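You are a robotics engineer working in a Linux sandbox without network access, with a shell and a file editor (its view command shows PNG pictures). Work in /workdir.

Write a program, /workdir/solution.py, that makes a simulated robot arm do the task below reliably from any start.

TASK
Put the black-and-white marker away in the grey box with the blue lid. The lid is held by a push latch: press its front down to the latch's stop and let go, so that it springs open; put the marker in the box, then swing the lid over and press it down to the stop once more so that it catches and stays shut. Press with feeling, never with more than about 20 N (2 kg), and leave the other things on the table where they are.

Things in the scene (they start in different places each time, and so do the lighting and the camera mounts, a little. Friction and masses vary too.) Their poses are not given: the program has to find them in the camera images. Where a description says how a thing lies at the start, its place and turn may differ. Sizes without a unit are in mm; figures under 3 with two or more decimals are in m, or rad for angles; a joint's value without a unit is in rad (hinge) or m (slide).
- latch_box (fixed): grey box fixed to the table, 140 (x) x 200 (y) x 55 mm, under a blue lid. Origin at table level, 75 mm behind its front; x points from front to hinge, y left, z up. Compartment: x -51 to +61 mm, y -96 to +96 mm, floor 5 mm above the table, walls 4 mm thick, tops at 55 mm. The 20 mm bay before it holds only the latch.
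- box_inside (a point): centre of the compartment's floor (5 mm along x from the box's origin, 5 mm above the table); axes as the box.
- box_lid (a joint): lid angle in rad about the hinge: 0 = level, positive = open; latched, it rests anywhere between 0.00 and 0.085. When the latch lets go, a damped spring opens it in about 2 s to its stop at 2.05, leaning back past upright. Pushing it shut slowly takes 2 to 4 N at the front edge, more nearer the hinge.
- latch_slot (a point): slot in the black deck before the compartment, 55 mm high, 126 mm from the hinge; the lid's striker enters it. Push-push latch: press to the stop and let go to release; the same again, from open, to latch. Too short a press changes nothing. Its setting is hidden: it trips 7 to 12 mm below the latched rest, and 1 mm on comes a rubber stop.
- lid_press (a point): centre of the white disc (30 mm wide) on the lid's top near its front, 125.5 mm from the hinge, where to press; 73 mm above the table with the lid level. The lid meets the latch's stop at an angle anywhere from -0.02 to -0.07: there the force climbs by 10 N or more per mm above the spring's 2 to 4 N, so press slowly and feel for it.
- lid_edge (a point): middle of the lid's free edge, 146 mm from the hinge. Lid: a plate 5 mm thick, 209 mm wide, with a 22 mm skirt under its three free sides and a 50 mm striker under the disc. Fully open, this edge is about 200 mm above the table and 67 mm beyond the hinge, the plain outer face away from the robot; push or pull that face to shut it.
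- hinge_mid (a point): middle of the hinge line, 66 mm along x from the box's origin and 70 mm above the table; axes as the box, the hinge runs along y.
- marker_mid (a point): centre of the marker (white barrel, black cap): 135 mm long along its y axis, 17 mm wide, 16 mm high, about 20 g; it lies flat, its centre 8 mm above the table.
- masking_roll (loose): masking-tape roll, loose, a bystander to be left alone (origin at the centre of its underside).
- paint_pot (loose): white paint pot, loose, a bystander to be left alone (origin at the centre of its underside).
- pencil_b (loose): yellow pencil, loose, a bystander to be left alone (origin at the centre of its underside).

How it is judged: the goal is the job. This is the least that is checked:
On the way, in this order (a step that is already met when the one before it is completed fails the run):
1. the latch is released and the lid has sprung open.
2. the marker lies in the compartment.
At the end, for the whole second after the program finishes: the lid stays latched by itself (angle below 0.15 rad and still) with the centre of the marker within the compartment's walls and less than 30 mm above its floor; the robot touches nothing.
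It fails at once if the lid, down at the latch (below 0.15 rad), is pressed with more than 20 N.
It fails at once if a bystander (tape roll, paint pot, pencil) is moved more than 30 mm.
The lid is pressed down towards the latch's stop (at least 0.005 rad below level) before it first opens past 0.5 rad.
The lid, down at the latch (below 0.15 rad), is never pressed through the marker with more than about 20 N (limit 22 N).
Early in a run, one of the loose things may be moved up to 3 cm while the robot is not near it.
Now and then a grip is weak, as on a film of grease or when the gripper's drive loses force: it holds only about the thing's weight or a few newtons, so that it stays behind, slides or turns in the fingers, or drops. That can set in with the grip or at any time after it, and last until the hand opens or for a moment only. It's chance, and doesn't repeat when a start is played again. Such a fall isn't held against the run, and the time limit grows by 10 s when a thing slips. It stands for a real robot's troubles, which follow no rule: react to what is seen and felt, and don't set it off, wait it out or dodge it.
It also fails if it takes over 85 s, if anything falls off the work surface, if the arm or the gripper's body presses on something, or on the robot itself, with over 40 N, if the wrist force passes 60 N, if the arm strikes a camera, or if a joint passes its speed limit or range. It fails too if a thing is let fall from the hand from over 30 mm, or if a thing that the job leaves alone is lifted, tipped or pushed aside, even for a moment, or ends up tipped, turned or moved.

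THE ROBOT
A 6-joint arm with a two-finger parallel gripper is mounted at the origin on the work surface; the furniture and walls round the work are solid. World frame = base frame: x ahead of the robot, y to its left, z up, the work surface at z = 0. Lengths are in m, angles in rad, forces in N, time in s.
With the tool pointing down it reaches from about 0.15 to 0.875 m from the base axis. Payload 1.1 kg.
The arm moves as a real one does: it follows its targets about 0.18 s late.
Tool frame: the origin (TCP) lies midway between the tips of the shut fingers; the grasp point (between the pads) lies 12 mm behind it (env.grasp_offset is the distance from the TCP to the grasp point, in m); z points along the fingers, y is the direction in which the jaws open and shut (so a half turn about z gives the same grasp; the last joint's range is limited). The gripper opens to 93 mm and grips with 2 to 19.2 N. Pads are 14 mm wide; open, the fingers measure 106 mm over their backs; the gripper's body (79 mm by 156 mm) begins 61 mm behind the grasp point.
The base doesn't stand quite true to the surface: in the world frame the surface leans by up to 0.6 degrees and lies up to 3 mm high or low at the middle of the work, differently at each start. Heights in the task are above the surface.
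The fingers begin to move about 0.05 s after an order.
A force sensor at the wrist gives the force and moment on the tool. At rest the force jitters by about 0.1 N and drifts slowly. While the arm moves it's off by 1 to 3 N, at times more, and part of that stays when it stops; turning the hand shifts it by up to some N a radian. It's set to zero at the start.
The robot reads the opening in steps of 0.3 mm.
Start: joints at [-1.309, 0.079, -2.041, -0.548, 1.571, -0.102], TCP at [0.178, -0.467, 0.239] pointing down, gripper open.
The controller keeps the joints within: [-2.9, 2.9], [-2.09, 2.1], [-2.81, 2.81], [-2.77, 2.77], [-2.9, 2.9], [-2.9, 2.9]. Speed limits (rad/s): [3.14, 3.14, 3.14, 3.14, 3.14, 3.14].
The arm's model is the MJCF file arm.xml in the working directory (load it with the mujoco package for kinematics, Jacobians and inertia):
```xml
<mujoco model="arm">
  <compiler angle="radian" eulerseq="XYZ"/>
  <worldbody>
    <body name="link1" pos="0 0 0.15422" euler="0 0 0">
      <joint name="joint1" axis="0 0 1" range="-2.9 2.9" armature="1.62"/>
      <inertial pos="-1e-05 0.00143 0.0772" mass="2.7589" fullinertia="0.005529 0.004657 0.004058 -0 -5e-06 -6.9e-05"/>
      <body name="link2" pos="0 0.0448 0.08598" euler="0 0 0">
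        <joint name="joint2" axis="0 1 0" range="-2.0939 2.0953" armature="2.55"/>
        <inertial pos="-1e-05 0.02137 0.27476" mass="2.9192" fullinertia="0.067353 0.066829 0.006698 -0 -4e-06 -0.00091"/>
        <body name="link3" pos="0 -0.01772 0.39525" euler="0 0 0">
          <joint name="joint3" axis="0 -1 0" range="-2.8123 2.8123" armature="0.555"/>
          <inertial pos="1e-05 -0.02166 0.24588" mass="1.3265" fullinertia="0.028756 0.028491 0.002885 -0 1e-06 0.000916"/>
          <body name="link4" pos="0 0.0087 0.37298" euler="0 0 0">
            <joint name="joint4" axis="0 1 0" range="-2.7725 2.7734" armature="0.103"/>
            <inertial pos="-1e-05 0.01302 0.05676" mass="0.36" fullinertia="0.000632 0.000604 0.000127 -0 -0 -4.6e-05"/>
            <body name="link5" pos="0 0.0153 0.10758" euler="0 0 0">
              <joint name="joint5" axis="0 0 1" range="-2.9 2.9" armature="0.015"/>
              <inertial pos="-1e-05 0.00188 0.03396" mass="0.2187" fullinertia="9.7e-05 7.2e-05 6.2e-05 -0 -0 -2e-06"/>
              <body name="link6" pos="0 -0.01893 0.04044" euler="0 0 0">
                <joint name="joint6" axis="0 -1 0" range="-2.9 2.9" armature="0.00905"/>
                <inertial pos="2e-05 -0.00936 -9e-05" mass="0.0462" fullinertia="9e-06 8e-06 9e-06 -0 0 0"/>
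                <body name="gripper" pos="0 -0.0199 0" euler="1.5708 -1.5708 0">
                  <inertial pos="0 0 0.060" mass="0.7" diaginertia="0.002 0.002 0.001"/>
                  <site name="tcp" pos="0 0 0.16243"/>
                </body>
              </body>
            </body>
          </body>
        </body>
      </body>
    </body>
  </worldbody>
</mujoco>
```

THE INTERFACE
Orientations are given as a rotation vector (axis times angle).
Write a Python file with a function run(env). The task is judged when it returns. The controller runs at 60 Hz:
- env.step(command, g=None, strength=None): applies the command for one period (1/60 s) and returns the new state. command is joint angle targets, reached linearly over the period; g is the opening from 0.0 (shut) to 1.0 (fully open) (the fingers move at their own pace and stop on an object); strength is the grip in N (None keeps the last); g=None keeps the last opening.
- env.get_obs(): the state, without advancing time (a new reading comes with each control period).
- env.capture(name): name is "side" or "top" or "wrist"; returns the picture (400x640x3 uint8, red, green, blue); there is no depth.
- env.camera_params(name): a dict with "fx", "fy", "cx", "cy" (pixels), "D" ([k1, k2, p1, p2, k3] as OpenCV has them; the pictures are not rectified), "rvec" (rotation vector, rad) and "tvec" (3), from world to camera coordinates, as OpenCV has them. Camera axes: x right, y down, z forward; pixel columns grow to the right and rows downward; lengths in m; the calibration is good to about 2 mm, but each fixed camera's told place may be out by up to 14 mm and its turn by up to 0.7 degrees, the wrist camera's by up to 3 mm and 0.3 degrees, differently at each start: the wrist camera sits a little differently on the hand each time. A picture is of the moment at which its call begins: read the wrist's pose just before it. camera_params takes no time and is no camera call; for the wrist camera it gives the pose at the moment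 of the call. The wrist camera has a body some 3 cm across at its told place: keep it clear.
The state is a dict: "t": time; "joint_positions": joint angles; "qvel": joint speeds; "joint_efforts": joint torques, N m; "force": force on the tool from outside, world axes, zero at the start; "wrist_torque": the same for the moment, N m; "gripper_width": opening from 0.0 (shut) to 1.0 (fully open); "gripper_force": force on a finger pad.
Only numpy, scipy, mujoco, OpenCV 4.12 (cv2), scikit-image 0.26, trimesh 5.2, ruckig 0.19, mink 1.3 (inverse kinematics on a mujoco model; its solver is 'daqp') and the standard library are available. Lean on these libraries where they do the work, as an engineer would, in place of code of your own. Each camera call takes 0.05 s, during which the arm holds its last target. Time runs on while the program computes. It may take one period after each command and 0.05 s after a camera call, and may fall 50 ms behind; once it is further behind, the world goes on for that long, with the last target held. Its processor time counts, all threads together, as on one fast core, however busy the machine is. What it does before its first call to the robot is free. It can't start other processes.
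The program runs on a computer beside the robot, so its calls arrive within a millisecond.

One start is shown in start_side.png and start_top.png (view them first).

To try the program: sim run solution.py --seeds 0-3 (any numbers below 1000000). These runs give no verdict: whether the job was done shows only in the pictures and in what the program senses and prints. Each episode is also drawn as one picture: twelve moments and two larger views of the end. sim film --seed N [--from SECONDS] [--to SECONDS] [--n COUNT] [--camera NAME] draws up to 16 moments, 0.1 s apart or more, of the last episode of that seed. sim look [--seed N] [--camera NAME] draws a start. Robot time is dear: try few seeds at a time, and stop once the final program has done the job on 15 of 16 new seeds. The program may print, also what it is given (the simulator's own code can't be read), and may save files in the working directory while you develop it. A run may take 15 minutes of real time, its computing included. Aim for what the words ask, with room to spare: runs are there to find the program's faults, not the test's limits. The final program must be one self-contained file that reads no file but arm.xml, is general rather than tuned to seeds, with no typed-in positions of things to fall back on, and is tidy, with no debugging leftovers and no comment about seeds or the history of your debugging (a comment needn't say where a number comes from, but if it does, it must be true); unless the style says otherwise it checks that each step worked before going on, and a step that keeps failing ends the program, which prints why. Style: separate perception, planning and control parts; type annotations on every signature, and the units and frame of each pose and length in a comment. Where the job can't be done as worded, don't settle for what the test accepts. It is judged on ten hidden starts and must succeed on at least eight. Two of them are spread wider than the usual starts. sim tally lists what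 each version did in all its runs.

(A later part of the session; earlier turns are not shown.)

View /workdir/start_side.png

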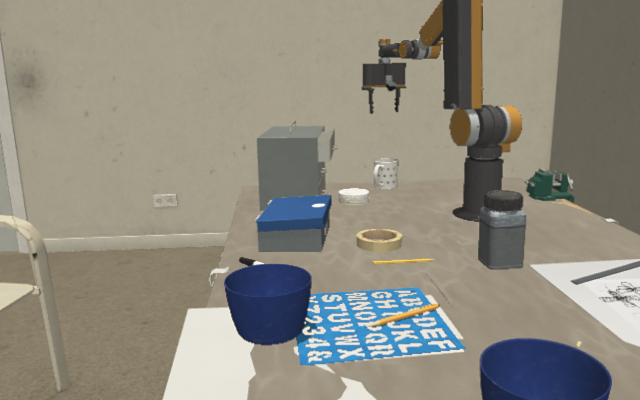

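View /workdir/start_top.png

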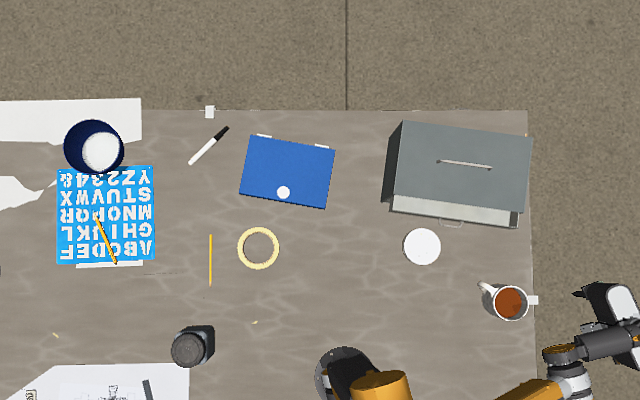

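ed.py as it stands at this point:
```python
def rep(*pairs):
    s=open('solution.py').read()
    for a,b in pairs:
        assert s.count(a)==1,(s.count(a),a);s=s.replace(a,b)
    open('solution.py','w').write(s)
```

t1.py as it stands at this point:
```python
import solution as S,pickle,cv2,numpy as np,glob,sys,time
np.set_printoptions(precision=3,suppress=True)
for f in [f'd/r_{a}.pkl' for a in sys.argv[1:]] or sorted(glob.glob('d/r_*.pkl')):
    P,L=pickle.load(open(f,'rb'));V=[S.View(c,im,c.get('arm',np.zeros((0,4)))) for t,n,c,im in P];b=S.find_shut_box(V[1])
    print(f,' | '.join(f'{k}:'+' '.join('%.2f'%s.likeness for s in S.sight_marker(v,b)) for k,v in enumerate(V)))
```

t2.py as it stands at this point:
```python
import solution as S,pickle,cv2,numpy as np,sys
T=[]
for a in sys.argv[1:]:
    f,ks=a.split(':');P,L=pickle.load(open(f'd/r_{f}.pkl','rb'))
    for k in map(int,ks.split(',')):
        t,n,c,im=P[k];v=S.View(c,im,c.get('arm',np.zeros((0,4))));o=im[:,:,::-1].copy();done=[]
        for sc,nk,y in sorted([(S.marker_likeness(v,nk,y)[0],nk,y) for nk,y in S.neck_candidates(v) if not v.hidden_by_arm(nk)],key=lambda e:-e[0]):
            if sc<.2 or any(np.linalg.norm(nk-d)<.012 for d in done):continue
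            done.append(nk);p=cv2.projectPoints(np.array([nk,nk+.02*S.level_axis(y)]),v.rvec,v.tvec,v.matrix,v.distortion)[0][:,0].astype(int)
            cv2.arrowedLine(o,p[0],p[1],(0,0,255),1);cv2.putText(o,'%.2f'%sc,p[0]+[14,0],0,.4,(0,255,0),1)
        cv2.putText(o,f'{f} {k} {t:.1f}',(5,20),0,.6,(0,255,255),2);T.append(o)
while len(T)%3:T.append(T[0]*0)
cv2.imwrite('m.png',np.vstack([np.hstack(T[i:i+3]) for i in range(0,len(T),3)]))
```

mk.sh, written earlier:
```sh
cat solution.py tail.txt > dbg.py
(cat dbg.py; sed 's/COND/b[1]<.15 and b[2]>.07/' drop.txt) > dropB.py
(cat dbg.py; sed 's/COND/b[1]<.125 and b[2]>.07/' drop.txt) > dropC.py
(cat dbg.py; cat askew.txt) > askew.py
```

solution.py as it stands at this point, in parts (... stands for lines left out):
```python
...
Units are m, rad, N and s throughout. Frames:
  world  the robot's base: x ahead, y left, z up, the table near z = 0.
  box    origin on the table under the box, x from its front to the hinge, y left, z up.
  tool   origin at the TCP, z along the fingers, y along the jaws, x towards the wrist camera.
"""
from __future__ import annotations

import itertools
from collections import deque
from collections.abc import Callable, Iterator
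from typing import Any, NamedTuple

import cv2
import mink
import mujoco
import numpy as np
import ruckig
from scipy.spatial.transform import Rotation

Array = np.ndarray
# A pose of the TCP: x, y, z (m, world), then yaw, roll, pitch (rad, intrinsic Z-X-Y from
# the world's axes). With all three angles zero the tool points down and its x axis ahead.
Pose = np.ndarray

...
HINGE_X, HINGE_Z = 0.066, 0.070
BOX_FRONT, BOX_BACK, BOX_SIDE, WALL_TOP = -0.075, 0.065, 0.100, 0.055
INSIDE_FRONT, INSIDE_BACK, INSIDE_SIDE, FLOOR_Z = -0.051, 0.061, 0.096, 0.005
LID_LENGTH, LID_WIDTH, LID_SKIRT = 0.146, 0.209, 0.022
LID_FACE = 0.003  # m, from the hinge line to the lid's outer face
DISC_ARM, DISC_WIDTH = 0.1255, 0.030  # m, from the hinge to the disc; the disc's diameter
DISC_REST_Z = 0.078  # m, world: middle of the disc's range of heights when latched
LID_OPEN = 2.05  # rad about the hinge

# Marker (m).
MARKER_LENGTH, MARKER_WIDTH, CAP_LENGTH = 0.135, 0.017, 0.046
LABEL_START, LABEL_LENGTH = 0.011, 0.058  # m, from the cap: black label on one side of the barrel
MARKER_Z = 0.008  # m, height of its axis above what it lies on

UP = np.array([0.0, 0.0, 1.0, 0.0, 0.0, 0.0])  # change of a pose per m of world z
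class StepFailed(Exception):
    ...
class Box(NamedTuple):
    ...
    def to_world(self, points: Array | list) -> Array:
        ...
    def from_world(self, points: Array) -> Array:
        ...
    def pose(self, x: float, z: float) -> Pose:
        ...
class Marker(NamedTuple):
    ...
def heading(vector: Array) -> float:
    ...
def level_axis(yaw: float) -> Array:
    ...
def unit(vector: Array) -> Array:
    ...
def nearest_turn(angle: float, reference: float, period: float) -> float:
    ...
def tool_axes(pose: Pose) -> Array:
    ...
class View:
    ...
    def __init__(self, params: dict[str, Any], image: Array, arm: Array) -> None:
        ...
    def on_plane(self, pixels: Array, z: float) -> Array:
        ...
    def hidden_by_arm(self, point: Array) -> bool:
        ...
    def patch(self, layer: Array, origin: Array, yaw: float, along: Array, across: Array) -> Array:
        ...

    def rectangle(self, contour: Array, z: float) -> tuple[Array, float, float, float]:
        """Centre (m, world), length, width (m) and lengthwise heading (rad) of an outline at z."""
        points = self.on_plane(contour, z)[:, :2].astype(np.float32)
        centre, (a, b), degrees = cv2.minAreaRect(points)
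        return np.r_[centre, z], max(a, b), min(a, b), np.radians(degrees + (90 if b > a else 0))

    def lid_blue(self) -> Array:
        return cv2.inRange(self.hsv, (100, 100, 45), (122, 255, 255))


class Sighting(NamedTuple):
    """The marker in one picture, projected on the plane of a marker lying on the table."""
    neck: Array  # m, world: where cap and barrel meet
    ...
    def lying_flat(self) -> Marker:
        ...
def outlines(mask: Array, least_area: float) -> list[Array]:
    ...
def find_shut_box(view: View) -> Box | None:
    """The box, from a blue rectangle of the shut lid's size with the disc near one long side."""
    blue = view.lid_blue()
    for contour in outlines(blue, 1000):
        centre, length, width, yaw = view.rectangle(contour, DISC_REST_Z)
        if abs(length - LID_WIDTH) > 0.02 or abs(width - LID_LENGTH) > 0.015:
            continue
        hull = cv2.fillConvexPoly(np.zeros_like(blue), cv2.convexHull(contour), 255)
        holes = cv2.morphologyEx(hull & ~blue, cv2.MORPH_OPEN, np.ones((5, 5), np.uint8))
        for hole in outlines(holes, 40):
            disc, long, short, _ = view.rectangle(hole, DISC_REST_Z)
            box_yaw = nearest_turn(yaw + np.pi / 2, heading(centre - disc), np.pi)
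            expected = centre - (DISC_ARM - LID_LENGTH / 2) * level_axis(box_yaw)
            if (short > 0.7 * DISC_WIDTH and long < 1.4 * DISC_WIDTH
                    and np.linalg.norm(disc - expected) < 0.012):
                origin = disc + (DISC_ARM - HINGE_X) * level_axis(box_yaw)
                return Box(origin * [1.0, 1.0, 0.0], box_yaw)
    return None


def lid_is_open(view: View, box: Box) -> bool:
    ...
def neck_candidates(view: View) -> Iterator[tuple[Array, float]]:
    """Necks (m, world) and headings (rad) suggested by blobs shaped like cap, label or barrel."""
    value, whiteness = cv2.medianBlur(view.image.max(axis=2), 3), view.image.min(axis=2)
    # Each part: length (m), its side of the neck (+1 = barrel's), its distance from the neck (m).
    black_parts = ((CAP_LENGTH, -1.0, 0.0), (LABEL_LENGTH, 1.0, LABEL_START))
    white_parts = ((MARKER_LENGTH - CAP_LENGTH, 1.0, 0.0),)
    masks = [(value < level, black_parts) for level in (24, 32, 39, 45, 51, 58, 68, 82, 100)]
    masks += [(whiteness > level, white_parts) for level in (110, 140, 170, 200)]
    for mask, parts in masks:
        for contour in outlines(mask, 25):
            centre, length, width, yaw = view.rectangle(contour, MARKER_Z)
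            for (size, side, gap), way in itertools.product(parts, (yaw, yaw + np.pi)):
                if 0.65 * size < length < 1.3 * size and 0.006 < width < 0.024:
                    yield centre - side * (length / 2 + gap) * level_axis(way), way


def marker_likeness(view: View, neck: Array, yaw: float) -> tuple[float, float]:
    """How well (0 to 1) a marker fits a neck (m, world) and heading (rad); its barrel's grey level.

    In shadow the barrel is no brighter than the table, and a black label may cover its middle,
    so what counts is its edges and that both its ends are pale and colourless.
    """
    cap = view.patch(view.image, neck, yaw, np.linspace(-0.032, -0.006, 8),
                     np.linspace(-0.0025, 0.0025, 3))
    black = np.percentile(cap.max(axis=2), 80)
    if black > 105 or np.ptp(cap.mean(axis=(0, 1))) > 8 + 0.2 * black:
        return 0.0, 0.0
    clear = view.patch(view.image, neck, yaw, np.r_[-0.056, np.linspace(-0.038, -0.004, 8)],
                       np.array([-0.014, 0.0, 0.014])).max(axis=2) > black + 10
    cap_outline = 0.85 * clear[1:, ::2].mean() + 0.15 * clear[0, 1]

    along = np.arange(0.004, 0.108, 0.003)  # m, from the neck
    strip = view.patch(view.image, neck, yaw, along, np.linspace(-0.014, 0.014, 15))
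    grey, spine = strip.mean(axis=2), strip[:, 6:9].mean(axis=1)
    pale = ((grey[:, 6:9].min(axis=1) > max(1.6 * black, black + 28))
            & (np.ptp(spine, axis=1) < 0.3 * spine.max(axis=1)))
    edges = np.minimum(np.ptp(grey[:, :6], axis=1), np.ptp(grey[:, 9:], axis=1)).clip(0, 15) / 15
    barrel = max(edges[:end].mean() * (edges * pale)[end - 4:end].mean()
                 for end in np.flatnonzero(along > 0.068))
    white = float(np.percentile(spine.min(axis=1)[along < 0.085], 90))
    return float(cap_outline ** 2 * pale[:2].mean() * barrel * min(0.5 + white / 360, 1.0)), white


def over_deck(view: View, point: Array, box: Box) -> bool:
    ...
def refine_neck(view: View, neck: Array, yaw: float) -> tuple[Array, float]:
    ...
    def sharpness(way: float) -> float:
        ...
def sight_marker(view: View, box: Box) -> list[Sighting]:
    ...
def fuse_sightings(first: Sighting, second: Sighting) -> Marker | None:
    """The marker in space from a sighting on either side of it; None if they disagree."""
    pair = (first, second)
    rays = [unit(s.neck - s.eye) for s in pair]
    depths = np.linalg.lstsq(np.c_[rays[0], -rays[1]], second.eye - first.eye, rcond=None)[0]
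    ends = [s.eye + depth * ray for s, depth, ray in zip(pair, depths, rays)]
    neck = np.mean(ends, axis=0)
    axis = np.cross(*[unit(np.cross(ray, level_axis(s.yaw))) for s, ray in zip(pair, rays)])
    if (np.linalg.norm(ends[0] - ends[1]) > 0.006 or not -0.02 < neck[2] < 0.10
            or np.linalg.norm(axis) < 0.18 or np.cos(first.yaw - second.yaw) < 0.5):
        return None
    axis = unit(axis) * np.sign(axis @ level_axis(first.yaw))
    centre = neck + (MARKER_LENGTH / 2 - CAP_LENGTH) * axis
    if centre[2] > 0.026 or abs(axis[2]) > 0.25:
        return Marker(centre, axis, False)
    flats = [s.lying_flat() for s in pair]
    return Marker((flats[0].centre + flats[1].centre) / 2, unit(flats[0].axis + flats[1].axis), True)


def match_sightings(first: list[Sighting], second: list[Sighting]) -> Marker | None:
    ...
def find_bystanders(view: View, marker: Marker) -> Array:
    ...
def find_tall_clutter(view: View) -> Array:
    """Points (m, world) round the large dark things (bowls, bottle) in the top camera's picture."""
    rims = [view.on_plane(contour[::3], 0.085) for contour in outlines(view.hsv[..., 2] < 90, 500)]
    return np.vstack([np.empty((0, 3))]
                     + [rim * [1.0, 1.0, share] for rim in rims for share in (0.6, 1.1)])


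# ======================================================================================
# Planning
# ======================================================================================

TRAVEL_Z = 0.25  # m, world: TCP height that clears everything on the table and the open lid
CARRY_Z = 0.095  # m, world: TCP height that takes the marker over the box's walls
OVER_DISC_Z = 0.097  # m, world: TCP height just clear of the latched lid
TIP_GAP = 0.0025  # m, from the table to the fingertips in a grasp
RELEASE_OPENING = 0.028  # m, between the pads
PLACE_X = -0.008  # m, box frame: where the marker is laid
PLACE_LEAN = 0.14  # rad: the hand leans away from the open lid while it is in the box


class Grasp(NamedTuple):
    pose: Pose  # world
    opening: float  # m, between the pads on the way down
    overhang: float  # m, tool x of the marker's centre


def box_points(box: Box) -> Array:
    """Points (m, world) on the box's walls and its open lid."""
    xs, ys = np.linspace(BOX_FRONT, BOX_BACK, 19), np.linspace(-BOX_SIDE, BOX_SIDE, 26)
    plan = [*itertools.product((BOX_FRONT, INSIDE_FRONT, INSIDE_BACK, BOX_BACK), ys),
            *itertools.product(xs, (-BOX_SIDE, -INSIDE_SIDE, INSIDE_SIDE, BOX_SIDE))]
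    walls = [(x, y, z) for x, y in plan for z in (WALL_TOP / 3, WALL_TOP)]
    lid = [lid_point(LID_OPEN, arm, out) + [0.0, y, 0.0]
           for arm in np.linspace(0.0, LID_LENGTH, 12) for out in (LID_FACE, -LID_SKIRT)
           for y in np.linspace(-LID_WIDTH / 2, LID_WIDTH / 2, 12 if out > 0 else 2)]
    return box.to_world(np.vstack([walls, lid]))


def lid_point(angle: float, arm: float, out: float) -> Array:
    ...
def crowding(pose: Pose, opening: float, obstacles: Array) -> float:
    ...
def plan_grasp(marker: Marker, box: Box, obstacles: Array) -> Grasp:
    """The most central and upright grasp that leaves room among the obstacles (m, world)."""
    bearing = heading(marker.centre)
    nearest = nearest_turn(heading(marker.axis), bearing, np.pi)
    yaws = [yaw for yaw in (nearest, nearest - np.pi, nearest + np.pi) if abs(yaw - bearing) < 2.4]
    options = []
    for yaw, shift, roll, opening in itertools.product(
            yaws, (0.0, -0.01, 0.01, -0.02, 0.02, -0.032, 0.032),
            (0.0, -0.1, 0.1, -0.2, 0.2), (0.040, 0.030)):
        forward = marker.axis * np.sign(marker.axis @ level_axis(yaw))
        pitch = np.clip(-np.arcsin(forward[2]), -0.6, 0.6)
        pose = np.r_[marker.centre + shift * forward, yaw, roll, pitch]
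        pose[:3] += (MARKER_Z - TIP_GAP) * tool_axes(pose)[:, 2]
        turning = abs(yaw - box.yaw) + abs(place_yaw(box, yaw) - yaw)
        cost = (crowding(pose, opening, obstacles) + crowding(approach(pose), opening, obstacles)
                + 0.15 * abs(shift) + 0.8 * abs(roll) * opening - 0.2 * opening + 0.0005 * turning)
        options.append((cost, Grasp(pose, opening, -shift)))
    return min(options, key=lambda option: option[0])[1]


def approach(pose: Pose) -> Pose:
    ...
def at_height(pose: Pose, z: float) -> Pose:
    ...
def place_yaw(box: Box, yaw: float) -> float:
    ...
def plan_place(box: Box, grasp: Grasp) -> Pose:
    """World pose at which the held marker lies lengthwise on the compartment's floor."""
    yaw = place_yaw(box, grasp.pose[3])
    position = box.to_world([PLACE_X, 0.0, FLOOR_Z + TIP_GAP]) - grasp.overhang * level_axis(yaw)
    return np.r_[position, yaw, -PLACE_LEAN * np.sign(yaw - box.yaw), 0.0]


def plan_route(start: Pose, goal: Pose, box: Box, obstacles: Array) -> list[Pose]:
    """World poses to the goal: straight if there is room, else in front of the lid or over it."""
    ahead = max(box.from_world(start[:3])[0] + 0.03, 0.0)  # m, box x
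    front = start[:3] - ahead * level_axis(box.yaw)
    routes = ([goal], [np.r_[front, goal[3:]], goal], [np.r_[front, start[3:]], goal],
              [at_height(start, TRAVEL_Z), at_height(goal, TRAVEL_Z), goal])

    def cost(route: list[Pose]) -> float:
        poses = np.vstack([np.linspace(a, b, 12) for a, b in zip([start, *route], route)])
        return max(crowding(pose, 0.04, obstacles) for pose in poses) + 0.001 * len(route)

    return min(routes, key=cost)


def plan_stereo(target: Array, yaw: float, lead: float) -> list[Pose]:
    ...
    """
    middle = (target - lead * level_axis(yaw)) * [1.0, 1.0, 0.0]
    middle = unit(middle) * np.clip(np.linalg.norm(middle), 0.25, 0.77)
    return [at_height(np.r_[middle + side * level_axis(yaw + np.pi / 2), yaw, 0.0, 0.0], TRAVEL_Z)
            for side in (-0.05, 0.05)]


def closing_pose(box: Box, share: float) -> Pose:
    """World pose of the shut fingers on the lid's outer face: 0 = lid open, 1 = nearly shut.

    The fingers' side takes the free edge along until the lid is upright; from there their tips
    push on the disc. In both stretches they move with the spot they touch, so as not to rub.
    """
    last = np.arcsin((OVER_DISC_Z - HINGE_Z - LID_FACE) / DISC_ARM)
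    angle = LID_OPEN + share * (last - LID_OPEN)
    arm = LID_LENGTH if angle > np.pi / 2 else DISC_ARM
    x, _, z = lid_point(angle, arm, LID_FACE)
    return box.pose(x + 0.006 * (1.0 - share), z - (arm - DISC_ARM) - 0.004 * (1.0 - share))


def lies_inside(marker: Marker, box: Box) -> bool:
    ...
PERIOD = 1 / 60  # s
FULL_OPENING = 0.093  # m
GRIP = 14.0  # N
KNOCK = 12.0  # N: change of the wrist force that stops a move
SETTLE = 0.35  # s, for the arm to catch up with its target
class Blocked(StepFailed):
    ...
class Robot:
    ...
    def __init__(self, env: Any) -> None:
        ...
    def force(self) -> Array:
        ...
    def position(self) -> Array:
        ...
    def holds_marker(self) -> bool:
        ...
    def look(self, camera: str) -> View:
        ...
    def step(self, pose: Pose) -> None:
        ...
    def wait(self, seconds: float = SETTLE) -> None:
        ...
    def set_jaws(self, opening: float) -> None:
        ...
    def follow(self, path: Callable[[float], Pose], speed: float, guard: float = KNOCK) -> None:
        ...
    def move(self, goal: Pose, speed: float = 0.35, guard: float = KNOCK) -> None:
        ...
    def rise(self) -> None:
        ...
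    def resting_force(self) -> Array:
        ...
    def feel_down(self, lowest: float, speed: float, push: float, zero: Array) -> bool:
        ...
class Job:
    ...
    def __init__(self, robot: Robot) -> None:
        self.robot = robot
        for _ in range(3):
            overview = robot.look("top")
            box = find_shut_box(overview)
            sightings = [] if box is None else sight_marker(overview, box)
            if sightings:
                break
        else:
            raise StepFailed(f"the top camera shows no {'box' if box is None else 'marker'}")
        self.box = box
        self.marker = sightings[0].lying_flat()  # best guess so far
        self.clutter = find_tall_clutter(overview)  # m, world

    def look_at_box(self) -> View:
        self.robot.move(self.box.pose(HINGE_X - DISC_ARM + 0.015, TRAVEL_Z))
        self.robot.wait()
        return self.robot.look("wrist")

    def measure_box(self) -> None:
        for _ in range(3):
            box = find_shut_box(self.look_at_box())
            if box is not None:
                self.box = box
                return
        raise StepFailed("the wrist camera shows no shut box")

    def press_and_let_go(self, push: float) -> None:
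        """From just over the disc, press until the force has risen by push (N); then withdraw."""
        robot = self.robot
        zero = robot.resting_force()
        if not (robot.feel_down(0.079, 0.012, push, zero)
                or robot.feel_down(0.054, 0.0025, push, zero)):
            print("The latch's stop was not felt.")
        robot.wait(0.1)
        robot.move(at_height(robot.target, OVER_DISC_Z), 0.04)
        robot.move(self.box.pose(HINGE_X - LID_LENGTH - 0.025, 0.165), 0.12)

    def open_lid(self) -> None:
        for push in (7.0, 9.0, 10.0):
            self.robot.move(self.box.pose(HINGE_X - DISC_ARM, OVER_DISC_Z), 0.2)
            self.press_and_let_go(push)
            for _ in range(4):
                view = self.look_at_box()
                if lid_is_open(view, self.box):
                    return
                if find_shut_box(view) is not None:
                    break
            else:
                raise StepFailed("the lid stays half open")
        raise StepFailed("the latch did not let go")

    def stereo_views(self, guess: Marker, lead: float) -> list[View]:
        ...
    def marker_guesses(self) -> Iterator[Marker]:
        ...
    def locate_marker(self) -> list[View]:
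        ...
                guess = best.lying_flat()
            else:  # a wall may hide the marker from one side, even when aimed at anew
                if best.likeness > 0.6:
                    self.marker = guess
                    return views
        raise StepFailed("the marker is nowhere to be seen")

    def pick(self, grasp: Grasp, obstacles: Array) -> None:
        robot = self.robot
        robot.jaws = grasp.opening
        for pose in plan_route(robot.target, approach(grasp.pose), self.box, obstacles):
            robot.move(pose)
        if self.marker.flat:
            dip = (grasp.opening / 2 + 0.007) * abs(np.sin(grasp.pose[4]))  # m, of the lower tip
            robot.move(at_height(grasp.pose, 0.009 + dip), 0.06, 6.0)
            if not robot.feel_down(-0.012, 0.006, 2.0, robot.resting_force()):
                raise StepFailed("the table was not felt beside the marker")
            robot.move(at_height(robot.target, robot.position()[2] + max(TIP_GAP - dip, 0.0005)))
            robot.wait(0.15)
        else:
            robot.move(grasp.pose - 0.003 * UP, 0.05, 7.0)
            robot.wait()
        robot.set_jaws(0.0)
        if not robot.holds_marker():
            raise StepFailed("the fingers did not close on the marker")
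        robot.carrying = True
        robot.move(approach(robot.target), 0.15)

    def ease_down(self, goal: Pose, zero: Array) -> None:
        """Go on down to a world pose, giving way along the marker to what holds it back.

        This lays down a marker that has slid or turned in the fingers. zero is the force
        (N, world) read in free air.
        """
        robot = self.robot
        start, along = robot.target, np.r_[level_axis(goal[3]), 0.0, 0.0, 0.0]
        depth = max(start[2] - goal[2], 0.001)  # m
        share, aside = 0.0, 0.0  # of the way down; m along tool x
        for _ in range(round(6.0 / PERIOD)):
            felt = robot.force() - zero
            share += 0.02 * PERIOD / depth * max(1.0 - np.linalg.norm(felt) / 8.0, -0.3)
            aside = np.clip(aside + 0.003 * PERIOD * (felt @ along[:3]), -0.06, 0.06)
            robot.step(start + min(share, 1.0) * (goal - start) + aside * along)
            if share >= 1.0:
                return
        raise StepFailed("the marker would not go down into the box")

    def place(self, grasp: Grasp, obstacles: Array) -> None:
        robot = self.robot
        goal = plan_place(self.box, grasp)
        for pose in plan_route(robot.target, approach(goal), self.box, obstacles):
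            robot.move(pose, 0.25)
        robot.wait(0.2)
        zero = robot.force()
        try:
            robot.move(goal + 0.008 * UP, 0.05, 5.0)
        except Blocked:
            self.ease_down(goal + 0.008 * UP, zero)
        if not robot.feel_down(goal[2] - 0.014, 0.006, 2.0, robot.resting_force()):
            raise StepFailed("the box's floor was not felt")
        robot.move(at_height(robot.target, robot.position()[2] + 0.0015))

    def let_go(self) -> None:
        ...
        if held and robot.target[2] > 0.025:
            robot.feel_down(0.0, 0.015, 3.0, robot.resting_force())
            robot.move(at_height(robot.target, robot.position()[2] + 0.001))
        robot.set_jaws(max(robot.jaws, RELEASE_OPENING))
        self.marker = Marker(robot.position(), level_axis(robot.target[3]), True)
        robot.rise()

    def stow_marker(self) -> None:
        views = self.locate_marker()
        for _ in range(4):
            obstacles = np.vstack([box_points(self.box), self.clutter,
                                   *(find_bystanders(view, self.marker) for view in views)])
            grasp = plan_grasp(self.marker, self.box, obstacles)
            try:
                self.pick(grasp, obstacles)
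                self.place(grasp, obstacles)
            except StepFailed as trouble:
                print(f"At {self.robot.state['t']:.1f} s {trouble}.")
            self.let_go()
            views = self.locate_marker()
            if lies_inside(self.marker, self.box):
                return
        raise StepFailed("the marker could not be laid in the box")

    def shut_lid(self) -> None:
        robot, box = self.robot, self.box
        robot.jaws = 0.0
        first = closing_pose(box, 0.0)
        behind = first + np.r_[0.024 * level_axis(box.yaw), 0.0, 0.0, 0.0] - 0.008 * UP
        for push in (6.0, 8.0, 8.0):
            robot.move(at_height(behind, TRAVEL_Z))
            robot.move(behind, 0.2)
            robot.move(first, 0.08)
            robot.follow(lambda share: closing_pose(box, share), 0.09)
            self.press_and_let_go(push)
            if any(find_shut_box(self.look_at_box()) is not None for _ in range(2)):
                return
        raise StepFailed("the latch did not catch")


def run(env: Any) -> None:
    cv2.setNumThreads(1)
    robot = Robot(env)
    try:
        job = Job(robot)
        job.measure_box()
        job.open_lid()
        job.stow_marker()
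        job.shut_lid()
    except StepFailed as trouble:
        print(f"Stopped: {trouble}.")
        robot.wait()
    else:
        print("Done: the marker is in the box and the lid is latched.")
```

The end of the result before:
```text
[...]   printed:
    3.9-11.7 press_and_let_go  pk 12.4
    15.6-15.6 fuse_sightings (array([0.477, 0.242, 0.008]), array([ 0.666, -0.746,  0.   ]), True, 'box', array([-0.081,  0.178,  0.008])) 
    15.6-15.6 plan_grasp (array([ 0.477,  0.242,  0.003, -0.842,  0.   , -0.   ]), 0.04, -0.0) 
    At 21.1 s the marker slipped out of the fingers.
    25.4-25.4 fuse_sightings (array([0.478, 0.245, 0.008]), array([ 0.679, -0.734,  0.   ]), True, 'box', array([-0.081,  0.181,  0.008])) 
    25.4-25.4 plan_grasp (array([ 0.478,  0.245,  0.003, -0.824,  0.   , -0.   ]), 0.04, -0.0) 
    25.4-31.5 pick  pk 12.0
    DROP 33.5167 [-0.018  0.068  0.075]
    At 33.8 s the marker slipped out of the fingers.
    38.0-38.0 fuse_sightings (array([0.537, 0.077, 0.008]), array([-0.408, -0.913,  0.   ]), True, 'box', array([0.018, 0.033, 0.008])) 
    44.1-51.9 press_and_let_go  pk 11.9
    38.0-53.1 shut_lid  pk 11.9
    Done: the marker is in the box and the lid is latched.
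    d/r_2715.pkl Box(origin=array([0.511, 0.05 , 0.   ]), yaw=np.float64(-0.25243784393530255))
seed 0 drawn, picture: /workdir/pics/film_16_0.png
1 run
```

```bash
cd /workdir; python - <<'E'
from ed import rep
rep(("feel_down(-0.012, 0.006,","feel_down(-0.012, 0.0045,"))
E
sh mk.sh; sed -i 's/.068/.05/' lean.txt; cat dbg.py lean.txt > wall.py; (cat wall.py; sed 's/COND/abs(b[1])<.075 and b[0]>-.05 and b[2]<.061/' drop.txt) > lean.py
sim run wall.py --seeds 12; sim run lean.py --seeds 13
```

```text
seed 12: ran (23.42 s, 0.39 s of it while the program computed)
  peaks (forces smoothed over 0.04 s; joint_speed as a share of its limit): {'wrist_N': 10.8, 'joint_speed': 0.71}
  printed:
    4.3-12.9 press_and_let_go  pk 11.3
    Stopped: the marker is nowhere to be seen.
    d/r_8429.pkl Box(origin=array([0.415, 0.239, 0.   ]), yaw=np.float64(-0.17465077007766894))
seed 12 drawn, picture: /workdir/pics/film_17_12.png
1 run
seed 13: ran (48.49 s, 0.38 s of it while the program computed)
  peaks (forces smoothed over 0.04 s; joint_speed as a share of its limit): {'wrist_N': 14.34, 'joint_speed': 0.53}
  printed:
    4.1-13.0 press_and_let_go  pk 12.0
    16.7-16.7 fuse_sightings (array([0.465, 0.252, 0.008]), array([ 0.956, -0.294,  0.   ]), True, 'box', array([-0.093,  0.135,  0.008])) 
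    16.7-16.7 plan_grasp (array([ 0.465,  0.252,  0.003, -0.298,  0.   , -0.   ]), 0.04, -0.0) 
    16.7-23.9 pick  pk 10.1
    DROP 26.5167 [-0.015  0.05   0.06 ]
    At 26.8 s the marker slipped out of the fingers.
    31.1-31.1 fuse_sightings (array([0.552, 0.136, 0.008]), array([-0.273, -0.962,  0.   ]), True, 'box', array([0.009, 0.032, 0.008])) 
    37.1-46.0 press_and_let_go  pk 11.5
    31.1-47.1 shut_lid  pk 11.5
    Done: the marker is in the box and the lid is latched.
    d/r_6267.pkl Box(origin=array([0.538, 0.106, 0.   ]), yaw=np.float64(-0.13684080681737765))
seed 13 drawn, picture: /workdir/pics/film_18_13.png
1 run
```

```bash
cd /workdir; python t1.py 8429; python t2.py 8429:0,1,2,3,4,-1
```

View /workdir/m.png

```text
d/r_8429.pkl 0:1.00 | 1:1.00 | 2: | 3: | 4: | 5: | 6: | 7: | 8:
```

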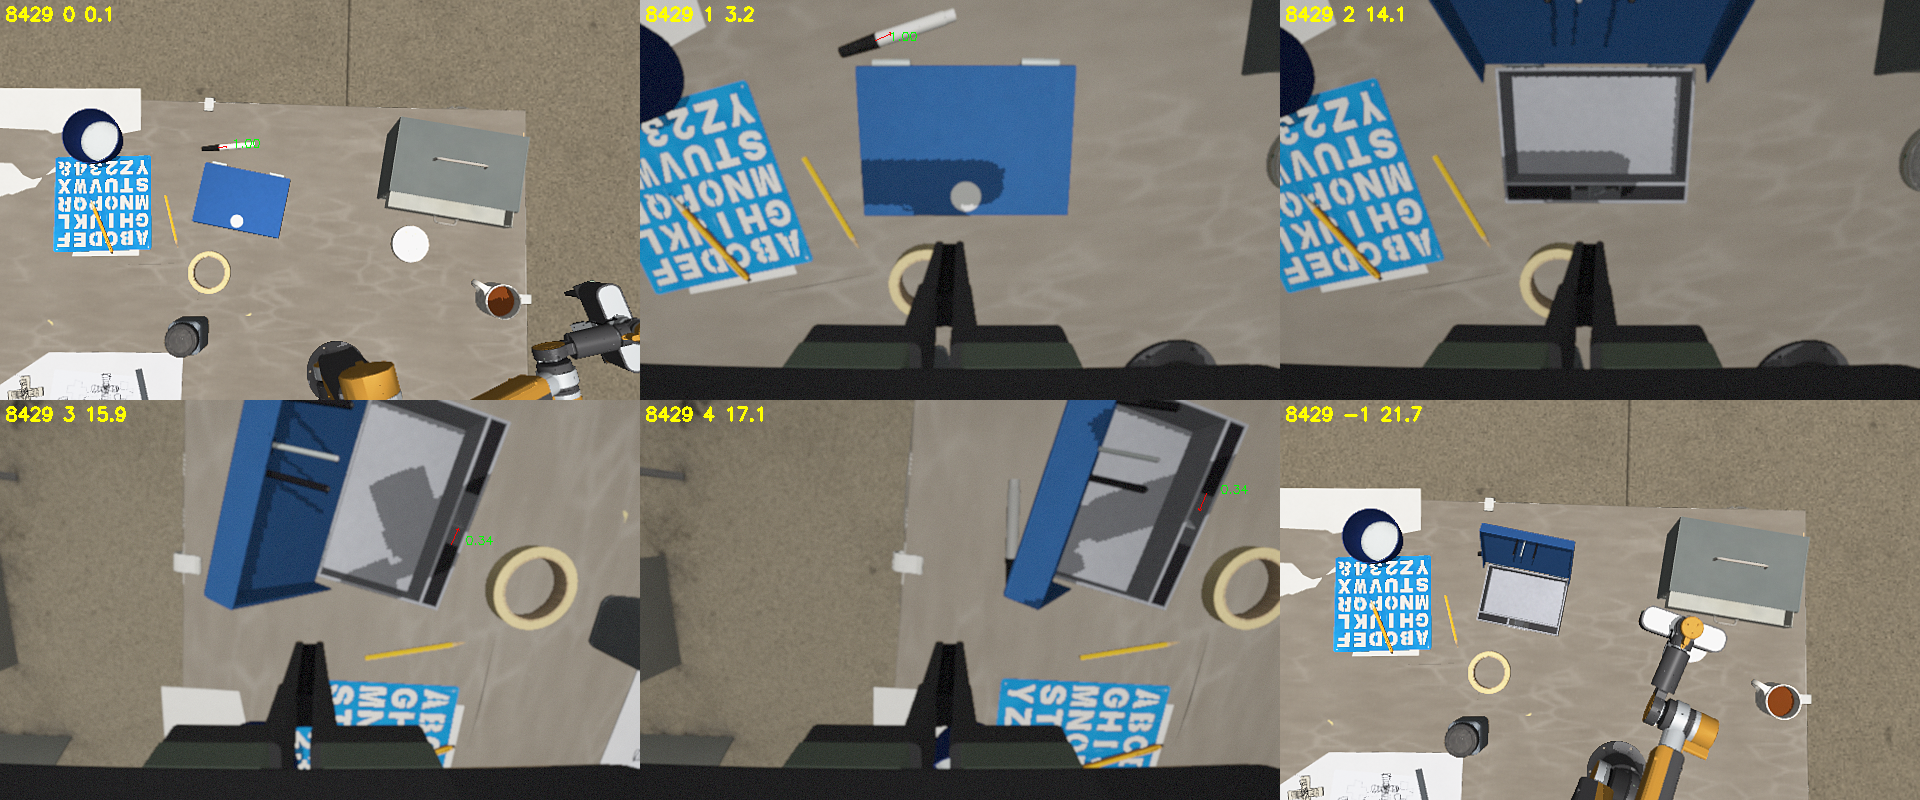

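```bash
cd /workdir; mkdir -p L; for s in $(seq 12 111); do f=$(sim look --seed $s --camera top | awk '{print $2}'); cp $f L/$s.png; done
cat > t4.py <<'E'
import solution as S,pickle,cv2,numpy as np
np.set_printoptions(precision=3,suppress=True)
P,L=pickle.load(open('d/r_8429.pkl','rb'));T=[]
for i in range(12,112):
    im=cv2.imread(f'L/{i}.png');v=S.View(P[0][2],im[:,:,::-1].copy(),P[0][2]['arm'])
    b=S.find_shut_box(v);s=b and S.sight_marker(v,b);odd=not s
    if s:
        m=s[0].lying_flat();ob=[S.find_tall_clutter(v),S.box_points(b),S.find_bystanders(v,m)];g=S.plan_grasp(m,b,np.vstack(ob))
        cr=[max(S.crowding(p,g.opening,o) for p in(g.pose,S.approach(g.pose))) for o in ob]
        odd=sum(cr)>.002 or s[0].likeness<.8 or len(s)>1 and s[1].likeness>.6 or b.origin[0]<.46 or abs(b.yaw)>.32 or abs(g.overhang)>.015 or g.pose[4]!=0
        if odd:print(i,b.origin,round(b.yaw,2),b.from_world(m.centre),[round(x.likeness,2) for x in s],np.array(cr),g.pose[3:5],g.opening,g.overhang)
    else: print(i,'MISS',b)
    if odd: im=im[70:370,50:450].copy();cv2.putText(im,str(i),(180,20),0,.7,(0,255,255),2);T.append(im)
while len(T)%5:T.append(T[0]*0)
cv2.imwrite('m.png',np.vstack([np.hstack(T[i:i+5]) for i in range(0,len(T),5)]))
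E
python t4.py
```

View /workdir/m.png

```text
12 [0.417 0.25  0.   ] -0.18 [0.121 0.071 0.008] [1.0] [0.    0.056 0.   ] [1.679 0.2  ] 0.03 0.032
14 [0.529 0.178 0.   ] 0.19 [0.058 0.281 0.008] [1.0] [0. 0. 0.] [0.989 0.   ] 0.04 0.02
27 [0.496 0.159 0.   ] -0.1 [0.062 0.156 0.008] [1.0] [0.    0.001 0.   ] [2.44 0.  ] 0.04 -0.032
41 [0.497 0.208 0.   ] 0.14 [0.11  0.08  0.008] [1.0] [0.    0.077 0.   ] [1.693 0.2  ] 0.03 -0.0
91 [0.523 0.226 0.   ] -0.11 [0.054 0.187 0.008] [1.0] [0.    0.001 0.   ] [ 0.202 -0.1  ] 0.04 -0.032
94 [0.464 0.187 0.   ] -0.22 [0.076 0.187 0.008] [1.0] [0. 0. 0.] [ 0.59 -0.1 ] 0.04 -0.01
100 [0.519 0.126 0.   ] -0.22 [-0.008  0.163  0.008] [1.0] [0. 0. 0.] [0.103 0.   ] 0.04 0.02
104 [0.459 0.187 0.   ] -0.16 [-0.139  0.101  0.008] [1.0] [0. 0. 0.] [1.403 0.   ] 0.04 -0.0
```

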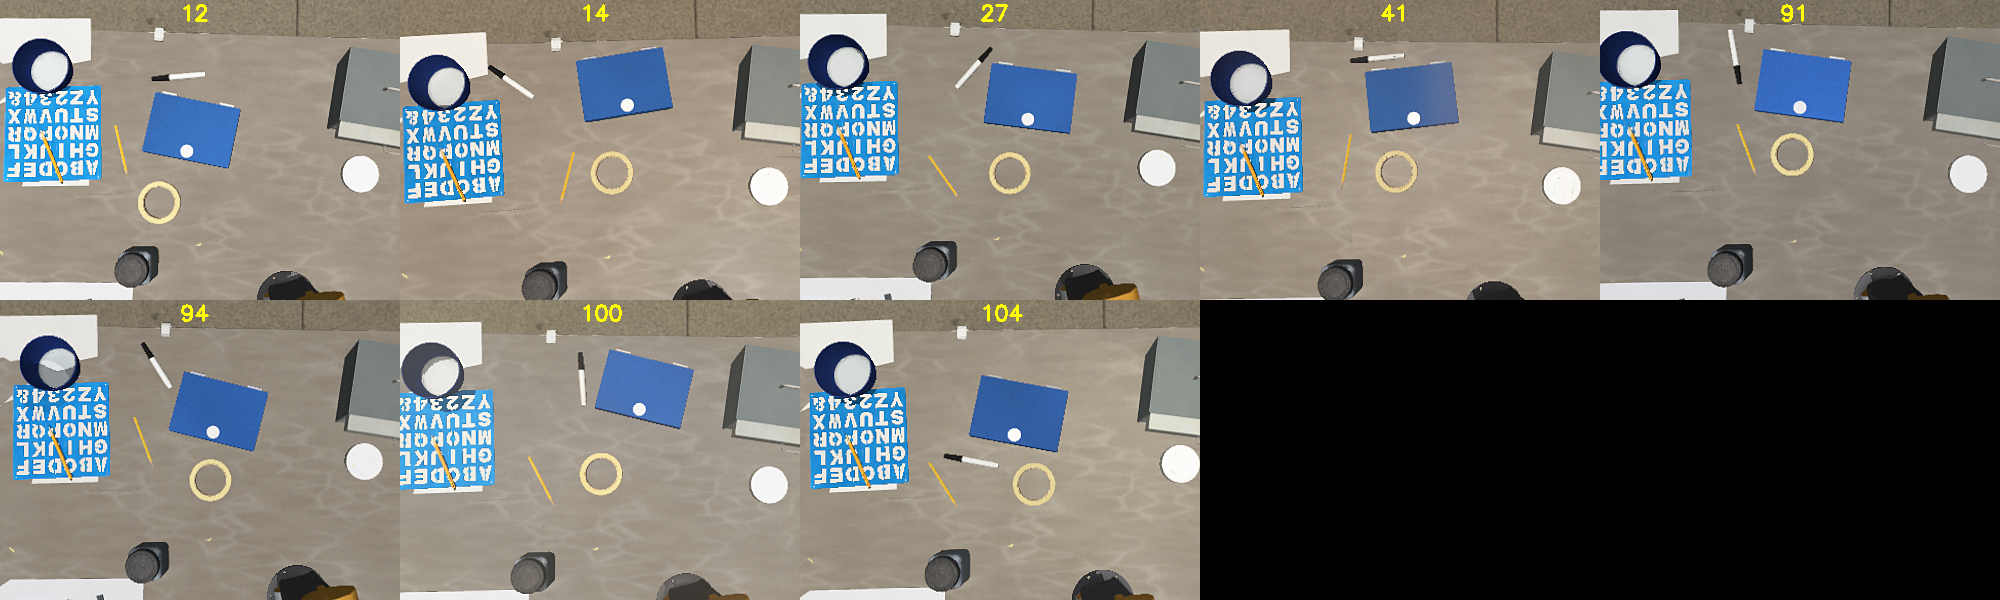

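```bash
cd /workdir; python - <<'E'
from ed import rep
s=open('solution.py').read()
def seg(a,b): return s[s.index(a):s.index(b)]
rep(("LID_OPEN = 2.05  # rad about the hinge","LID_OPEN, LID_LATCHED = 2.05, 0.085  # rad about the hinge: at its stop; highest latched rest"),
('''    def lid_blue(self) -> Array:
        return cv2.inRange(self.hsv, (100, 100, 45), (122, 255, 255))''','''    def lid_blue(self, saturation: int = 70) -> Array:
        return cv2.inRange(self.hsv, (100, saturation, 45), (130, 255, 255))'''),
('''    blue = view.lid_blue()
    for contour in outlines(blue, 1000):
''','''    masks = (view.lid_blue(saturation) for saturation in (100, 70, 45, 25))  # glare pales the lid
    for blue, contour in ((mask, contour) for mask in masks for contour in outlines(mask, 1000)):
'''),
("1.3 * size and 0.006 < width < 0.024","1.4 * size and 0.006 < width < 0.025"),
("np.arange(0.004, 0.108, 0.003)","np.arange(0.004, 0.117, 0.003)"),
("-0.02 < neck[2] < 0.10","-0.02 < neck[2] < 0.11"),
(seg("    rims = [","    return np.vstack([np.empty((0, 3))]"),'''    value = view.hsv[..., 2]
    dark = np.zeros(value.shape, np.uint8)
    for contour in outlines(value < 0.7 * np.median(value), 500):
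        cv2.fillPoly(dark, [contour], 255)
    dark = cv2.morphologyEx(dark, cv2.MORPH_OPEN, np.ones((9, 9), np.uint8))
    rims = [view.on_plane(contour[::3], 0.085) for contour in outlines(dark, 500)]
'''),
('''for share in (0.6, 1.1)])
''','''for share in (0.6, 1.1)])


def find_occupied(view: View, box: Box) -> Array:
    """Points (m, world) where the top camera's picture shows anything but bare table."""
    lab = cv2.cvtColor(cv2.GaussianBlur(view.image, (3, 3), 0), cv2.COLOR_RGB2LAB)
    table = np.median(view.patch(lab, box.origin, box.yaw, np.linspace(-0.3, -0.1, 20),
                                 np.linspace(-0.2, 0.2, 40)), axis=(0, 1))
    unlike = np.linalg.norm((lab - table) / [45.0, 9.0, 9.0], axis=2) > 1.0
    rows, columns = np.nonzero((unlike | (cv2.Canny(lab, 80, 160) > 0))[::2, ::2])
    return view.on_plane(2 * np.c_[columns, rows], 0.0)
'''),
("    overhang: float  # m, tool x of the marker's centre\n","    overhang: float  # m, tool x of the marker's centre\n    crowding: float  # m of room that the hand lacks\n"),
('''def box_points(box: Box) -> Array:
    """Points (m, world) on the box's walls and its open lid."""''','''def box_points(box: Box, lid_angle: float) -> Array:
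    """Points (m, world) on the box's walls and on its lid at an angle (rad)."""'''),
("lid_point(LID_OPEN, arm, out)","lid_point(lid_angle, arm, out)"),
('''        cost = (crowding(pose, opening, obstacles) + crowding(approach(pose), opening, obstacles)
''','''        lack = crowding(pose, opening, obstacles)
        cost = (lack + crowding(approach(pose), opening, obstacles)
'''),
("Grasp(pose, opening, -shift)","Grasp(pose, opening, -shift, lack)"),
("def plan_route(",'''def lid_would_obstruct(marker: Marker, box: Box) -> bool:
    """Whether the open lid would stand in the way of the hand or wrist at the marker."""
    overhang = lid_point(LID_OPEN, LID_LENGTH, LID_FACE)[0]  # m, box x
    for inward, room in ((0.0, 0.09), (0.08, 0.05), (0.15, 0.05)):  # m towards the base; m
        spot = box.from_world(marker.centre - inward * unit(marker.centre))[:2]
        under = np.clip(spot, (HINGE_X, -LID_WIDTH / 2), (overhang, LID_WIDTH / 2))
        if np.linalg.norm(spot - under) < room:
            return True
    return False


def plan_parking(box: Box, occupied: Array) -> Array:
    """A spot (m, box frame) near the box, far from occupied points (m, world), for the marker."""
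    tree = KDTree(box.from_world(occupied))
    spots = np.array(list(itertools.product(np.arange(-0.3, -0.05, 0.02),
                                            np.arange(-0.3, 0.31, 0.02), [0.0])))
    spots = spots[np.linalg.norm(box.to_world(spots), axis=1) > 0.25]
    room = np.min([tree.query(spots + [0.0, y, 0.0], distance_upper_bound=0.11)[0]
                   for y in np.linspace(-0.5, 0.5, 5) * MARKER_LENGTH], axis=0).clip(max=0.11)
    best = np.argmax(room - 0.05 * np.linalg.norm(spots, axis=1))
    if room[best] < 0.06:
        raise StepFailed("there is no free spot to put the marker while the lid opens")
    return spots[best]


def plan_route('''),
("from scipy.spatial.transform","from scipy.spatial import KDTree\nfrom scipy.spatial.transform"),
('''        self.box = box
        self.marker = sightings''','''        self.overview, self.overview_box = overview, box  # both carry the top camera's error
        self.box = box
        self.slow_below = 0.079  # m, world: TCP height from which to feel for the latch's stop
        self.marker = sightings'''),
(seg("    def measure_box","    def press_and_let_go"),'''    def measure_box(self) -> None:
        """Place the box with the wrist camera, and correct the guess of the marker to match."""
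        for _ in range(3):
            view = self.look_at_box()
            box = find_shut_box(view)
            if box is not None:
                break
        else:
            raise StepFailed("the wrist camera shows no shut box")
        self.marker = self.marker._replace(
            centre=box.to_world(self.box.from_world(self.marker.centre)))
        self.box = box
        for sighting in sight_marker(view, box)[:1]:
            if sighting.likeness > 0.8:
                self.marker = sighting.lying_flat()

'''),
(seg("        if not (robot.feel_down(0.079","        robot.wait(0.1)\n        robot.move(at_height(robot.target, OVER"),'''        if (robot.feel_down(self.slow_below, 0.012, push, zero)
                or robot.feel_down(0.054, 0.0025, push, zero)):
            self.slow_below = robot.position()[2] + 0.004
        else:
            print("The latch's stop was not felt.")
'''),
("            robot.move(grasp.pose - 0.003 * UP, 0.05, 7.0)\n","""            with contextlib.suppress(Blocked):  # the tips may land on what the marker rests on
                robot.move(grasp.pose - 0.004 * UP, 0.015, 3.0)
"""),
('''    def place(self, grasp: Grasp, obstacles: Array) -> None:
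        robot = self.robot
        goal = plan_place(self.box, grasp)
        for pose in plan_route(robot.target, approach(goal), self.box, obstacles):
''','''    def place(self, goal: Pose, extra_height: float, obstacles: Array) -> None:
        """Carry the marker, extra_height (m) higher than usual, and set it down at a world pose."""
        robot = self.robot
        robot.move(robot.target + extra_height * UP)
        above = approach(goal) + extra_height * UP
        for pose in plan_route(robot.target, above, self.box, obstacles):
'''),
("the box's floor was not felt","no surface was felt under the marker"),
("would not go down into the box","would not go down"),
("    def pick(self, grasp: Grasp, obstacles: Array) -> None:\n","    def pick(self, grasp: Grasp, obstacles: Array) -> None:\n        \"\"\"Grasp and lift the marker, keeping clear of the obstacles (m, world).\"\"\"\n"),
("import itertools\n","import contextlib\nimport itertools\n"),
(seg("    def stow_marker","    def shut_lid"),'''    def move_marker(self, views: list[View], parking: Array | None = None) -> None:
        """One try at laying the marker in the open box, or else at a parking spot (m, box frame)."""
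        box = self.box
        obstacles = np.vstack([box_points(box, LID_OPEN if parking is None else LID_LATCHED),
                               self.clutter, *(find_bystanders(v, self.marker) for v in views)])
        grasp = plan_grasp(self.marker, box, obstacles)
        if grasp.crowding > 0.035:
            raise StepFailed("the hand has no room to reach the marker")
        goal, extra_height = plan_place(box, grasp), 0.0
        if parking is not None:  # the way there may lead over the shut lid
            goal, extra_height = np.r_[box.to_world(parking), goal[3], 0.0, 0.0] + TIP_GAP * UP, 0.02
        try:
            self.pick(grasp, obstacles)
            self.place(goal, extra_height, obstacles)
        except StepFailed as trouble:
            print(f"At {self.robot.state['t']:.1f} s {trouble}.")
        self.let_go()

    def clear_lid_path(self) -> None:
        """Move a marker that the open lid would shield to a free spot, while the lid is shut."""
        if not lid_would_obstruct(self.marker, self.box):
            return
        spot = plan_parking(self.overview_box, find_occupied(self.overview, self.overview_box))
        views = self.locate_marker()
        for _ in range(3):
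            self.move_marker(views, spot)
            views = self.locate_marker()
            if self.marker.flat and not lid_would_obstruct(self.marker, self.box):
                self.look_at_box()
                return
        raise StepFailed("the marker could not be moved from behind the lid")

    def stow_marker(self) -> None:
        views = self.locate_marker()
        for _ in range(4):
            self.move_marker(views)
            views = self.locate_marker()
            if lies_inside(self.marker, self.box):
                return
        raise StepFailed("the marker could not be laid in the box")

'''),
("        job.open_lid()","        job.clear_lid_path()\n        job.open_lid()"),
)
rep(("                self.look_at_box()\n                return","                self.robot.move(watch_pose(self.box))\n                return"),
("self.robot.move(self.box.pose(HINGE_X - DISC_ARM + 0.015, TRAVEL_Z))","self.robot.move(watch_pose(self.box))"),
("def closing_pose(",'''def watch_pose(box: Box) -> Pose:
    """World pose from which the wrist camera sees the whole lid."""
    return box.pose(HINGE_X - DISC_ARM + 0.015, TRAVEL_Z)


def closing_pose('''))
E
cat > t5.py <<'E'
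import solution as S,pickle,cv2,numpy as np
P,L=pickle.load(open('d/r_8429.pkl','rb'));T=[];n=[]
for i in range(12,112):
    im=cv2.imread(f'L/{i}.png');v=S.View(P[0][2],im[:,:,::-1].copy(),P[0][2]['arm'])
    b=S.find_shut_box(v);m=S.sight_marker(v,b)[0].lying_flat();oc=S.find_occupied(v,b);cl=S.find_tall_clutter(v)
    try:p=S.plan_parking(b,oc)
    except Exception as e: print(i,e);p=np.zeros(3)
    if (np.abs(b.from_world(cl)[:,:2])<[.085,.105]).all(1).any() or np.linalg.norm(cl-[.55,.59,.09],axis=1).min()>.09:print(i,'clutter odd')
    if S.lid_would_obstruct(m,b) or i==100:
        pr=lambda x:cv2.projectPoints(x,v.rvec,v.tvec,v.matrix,v.distortion)[0][:,0].round().astype(int)
        for q in pr(oc):cv2.circle(im,q,0,(255,0,255))
        for q in pr(cl):cv2.circle(im,q,1,(0,255,255))
        a=pr(b.to_world([p+[0,.067,0],p-[0,.067,0]]));cv2.line(im,a[0],a[1],(0,255,0),4);cv2.putText(im,str(i),(180,20),0,.7,(0,255,255),2);T.append(im)
while len(T)%3:T.append(T[0]*0)
cv2.imwrite('m.png',np.vstack([np.hstack(T[i:i+3]) for i in range(0,len(T),3)]))
E
python t5.py
```

View /workdir/m.png

```text
20 clutter odd
31 clutter odd
46 clutter odd
92 clutter odd
111 clutter odd
```

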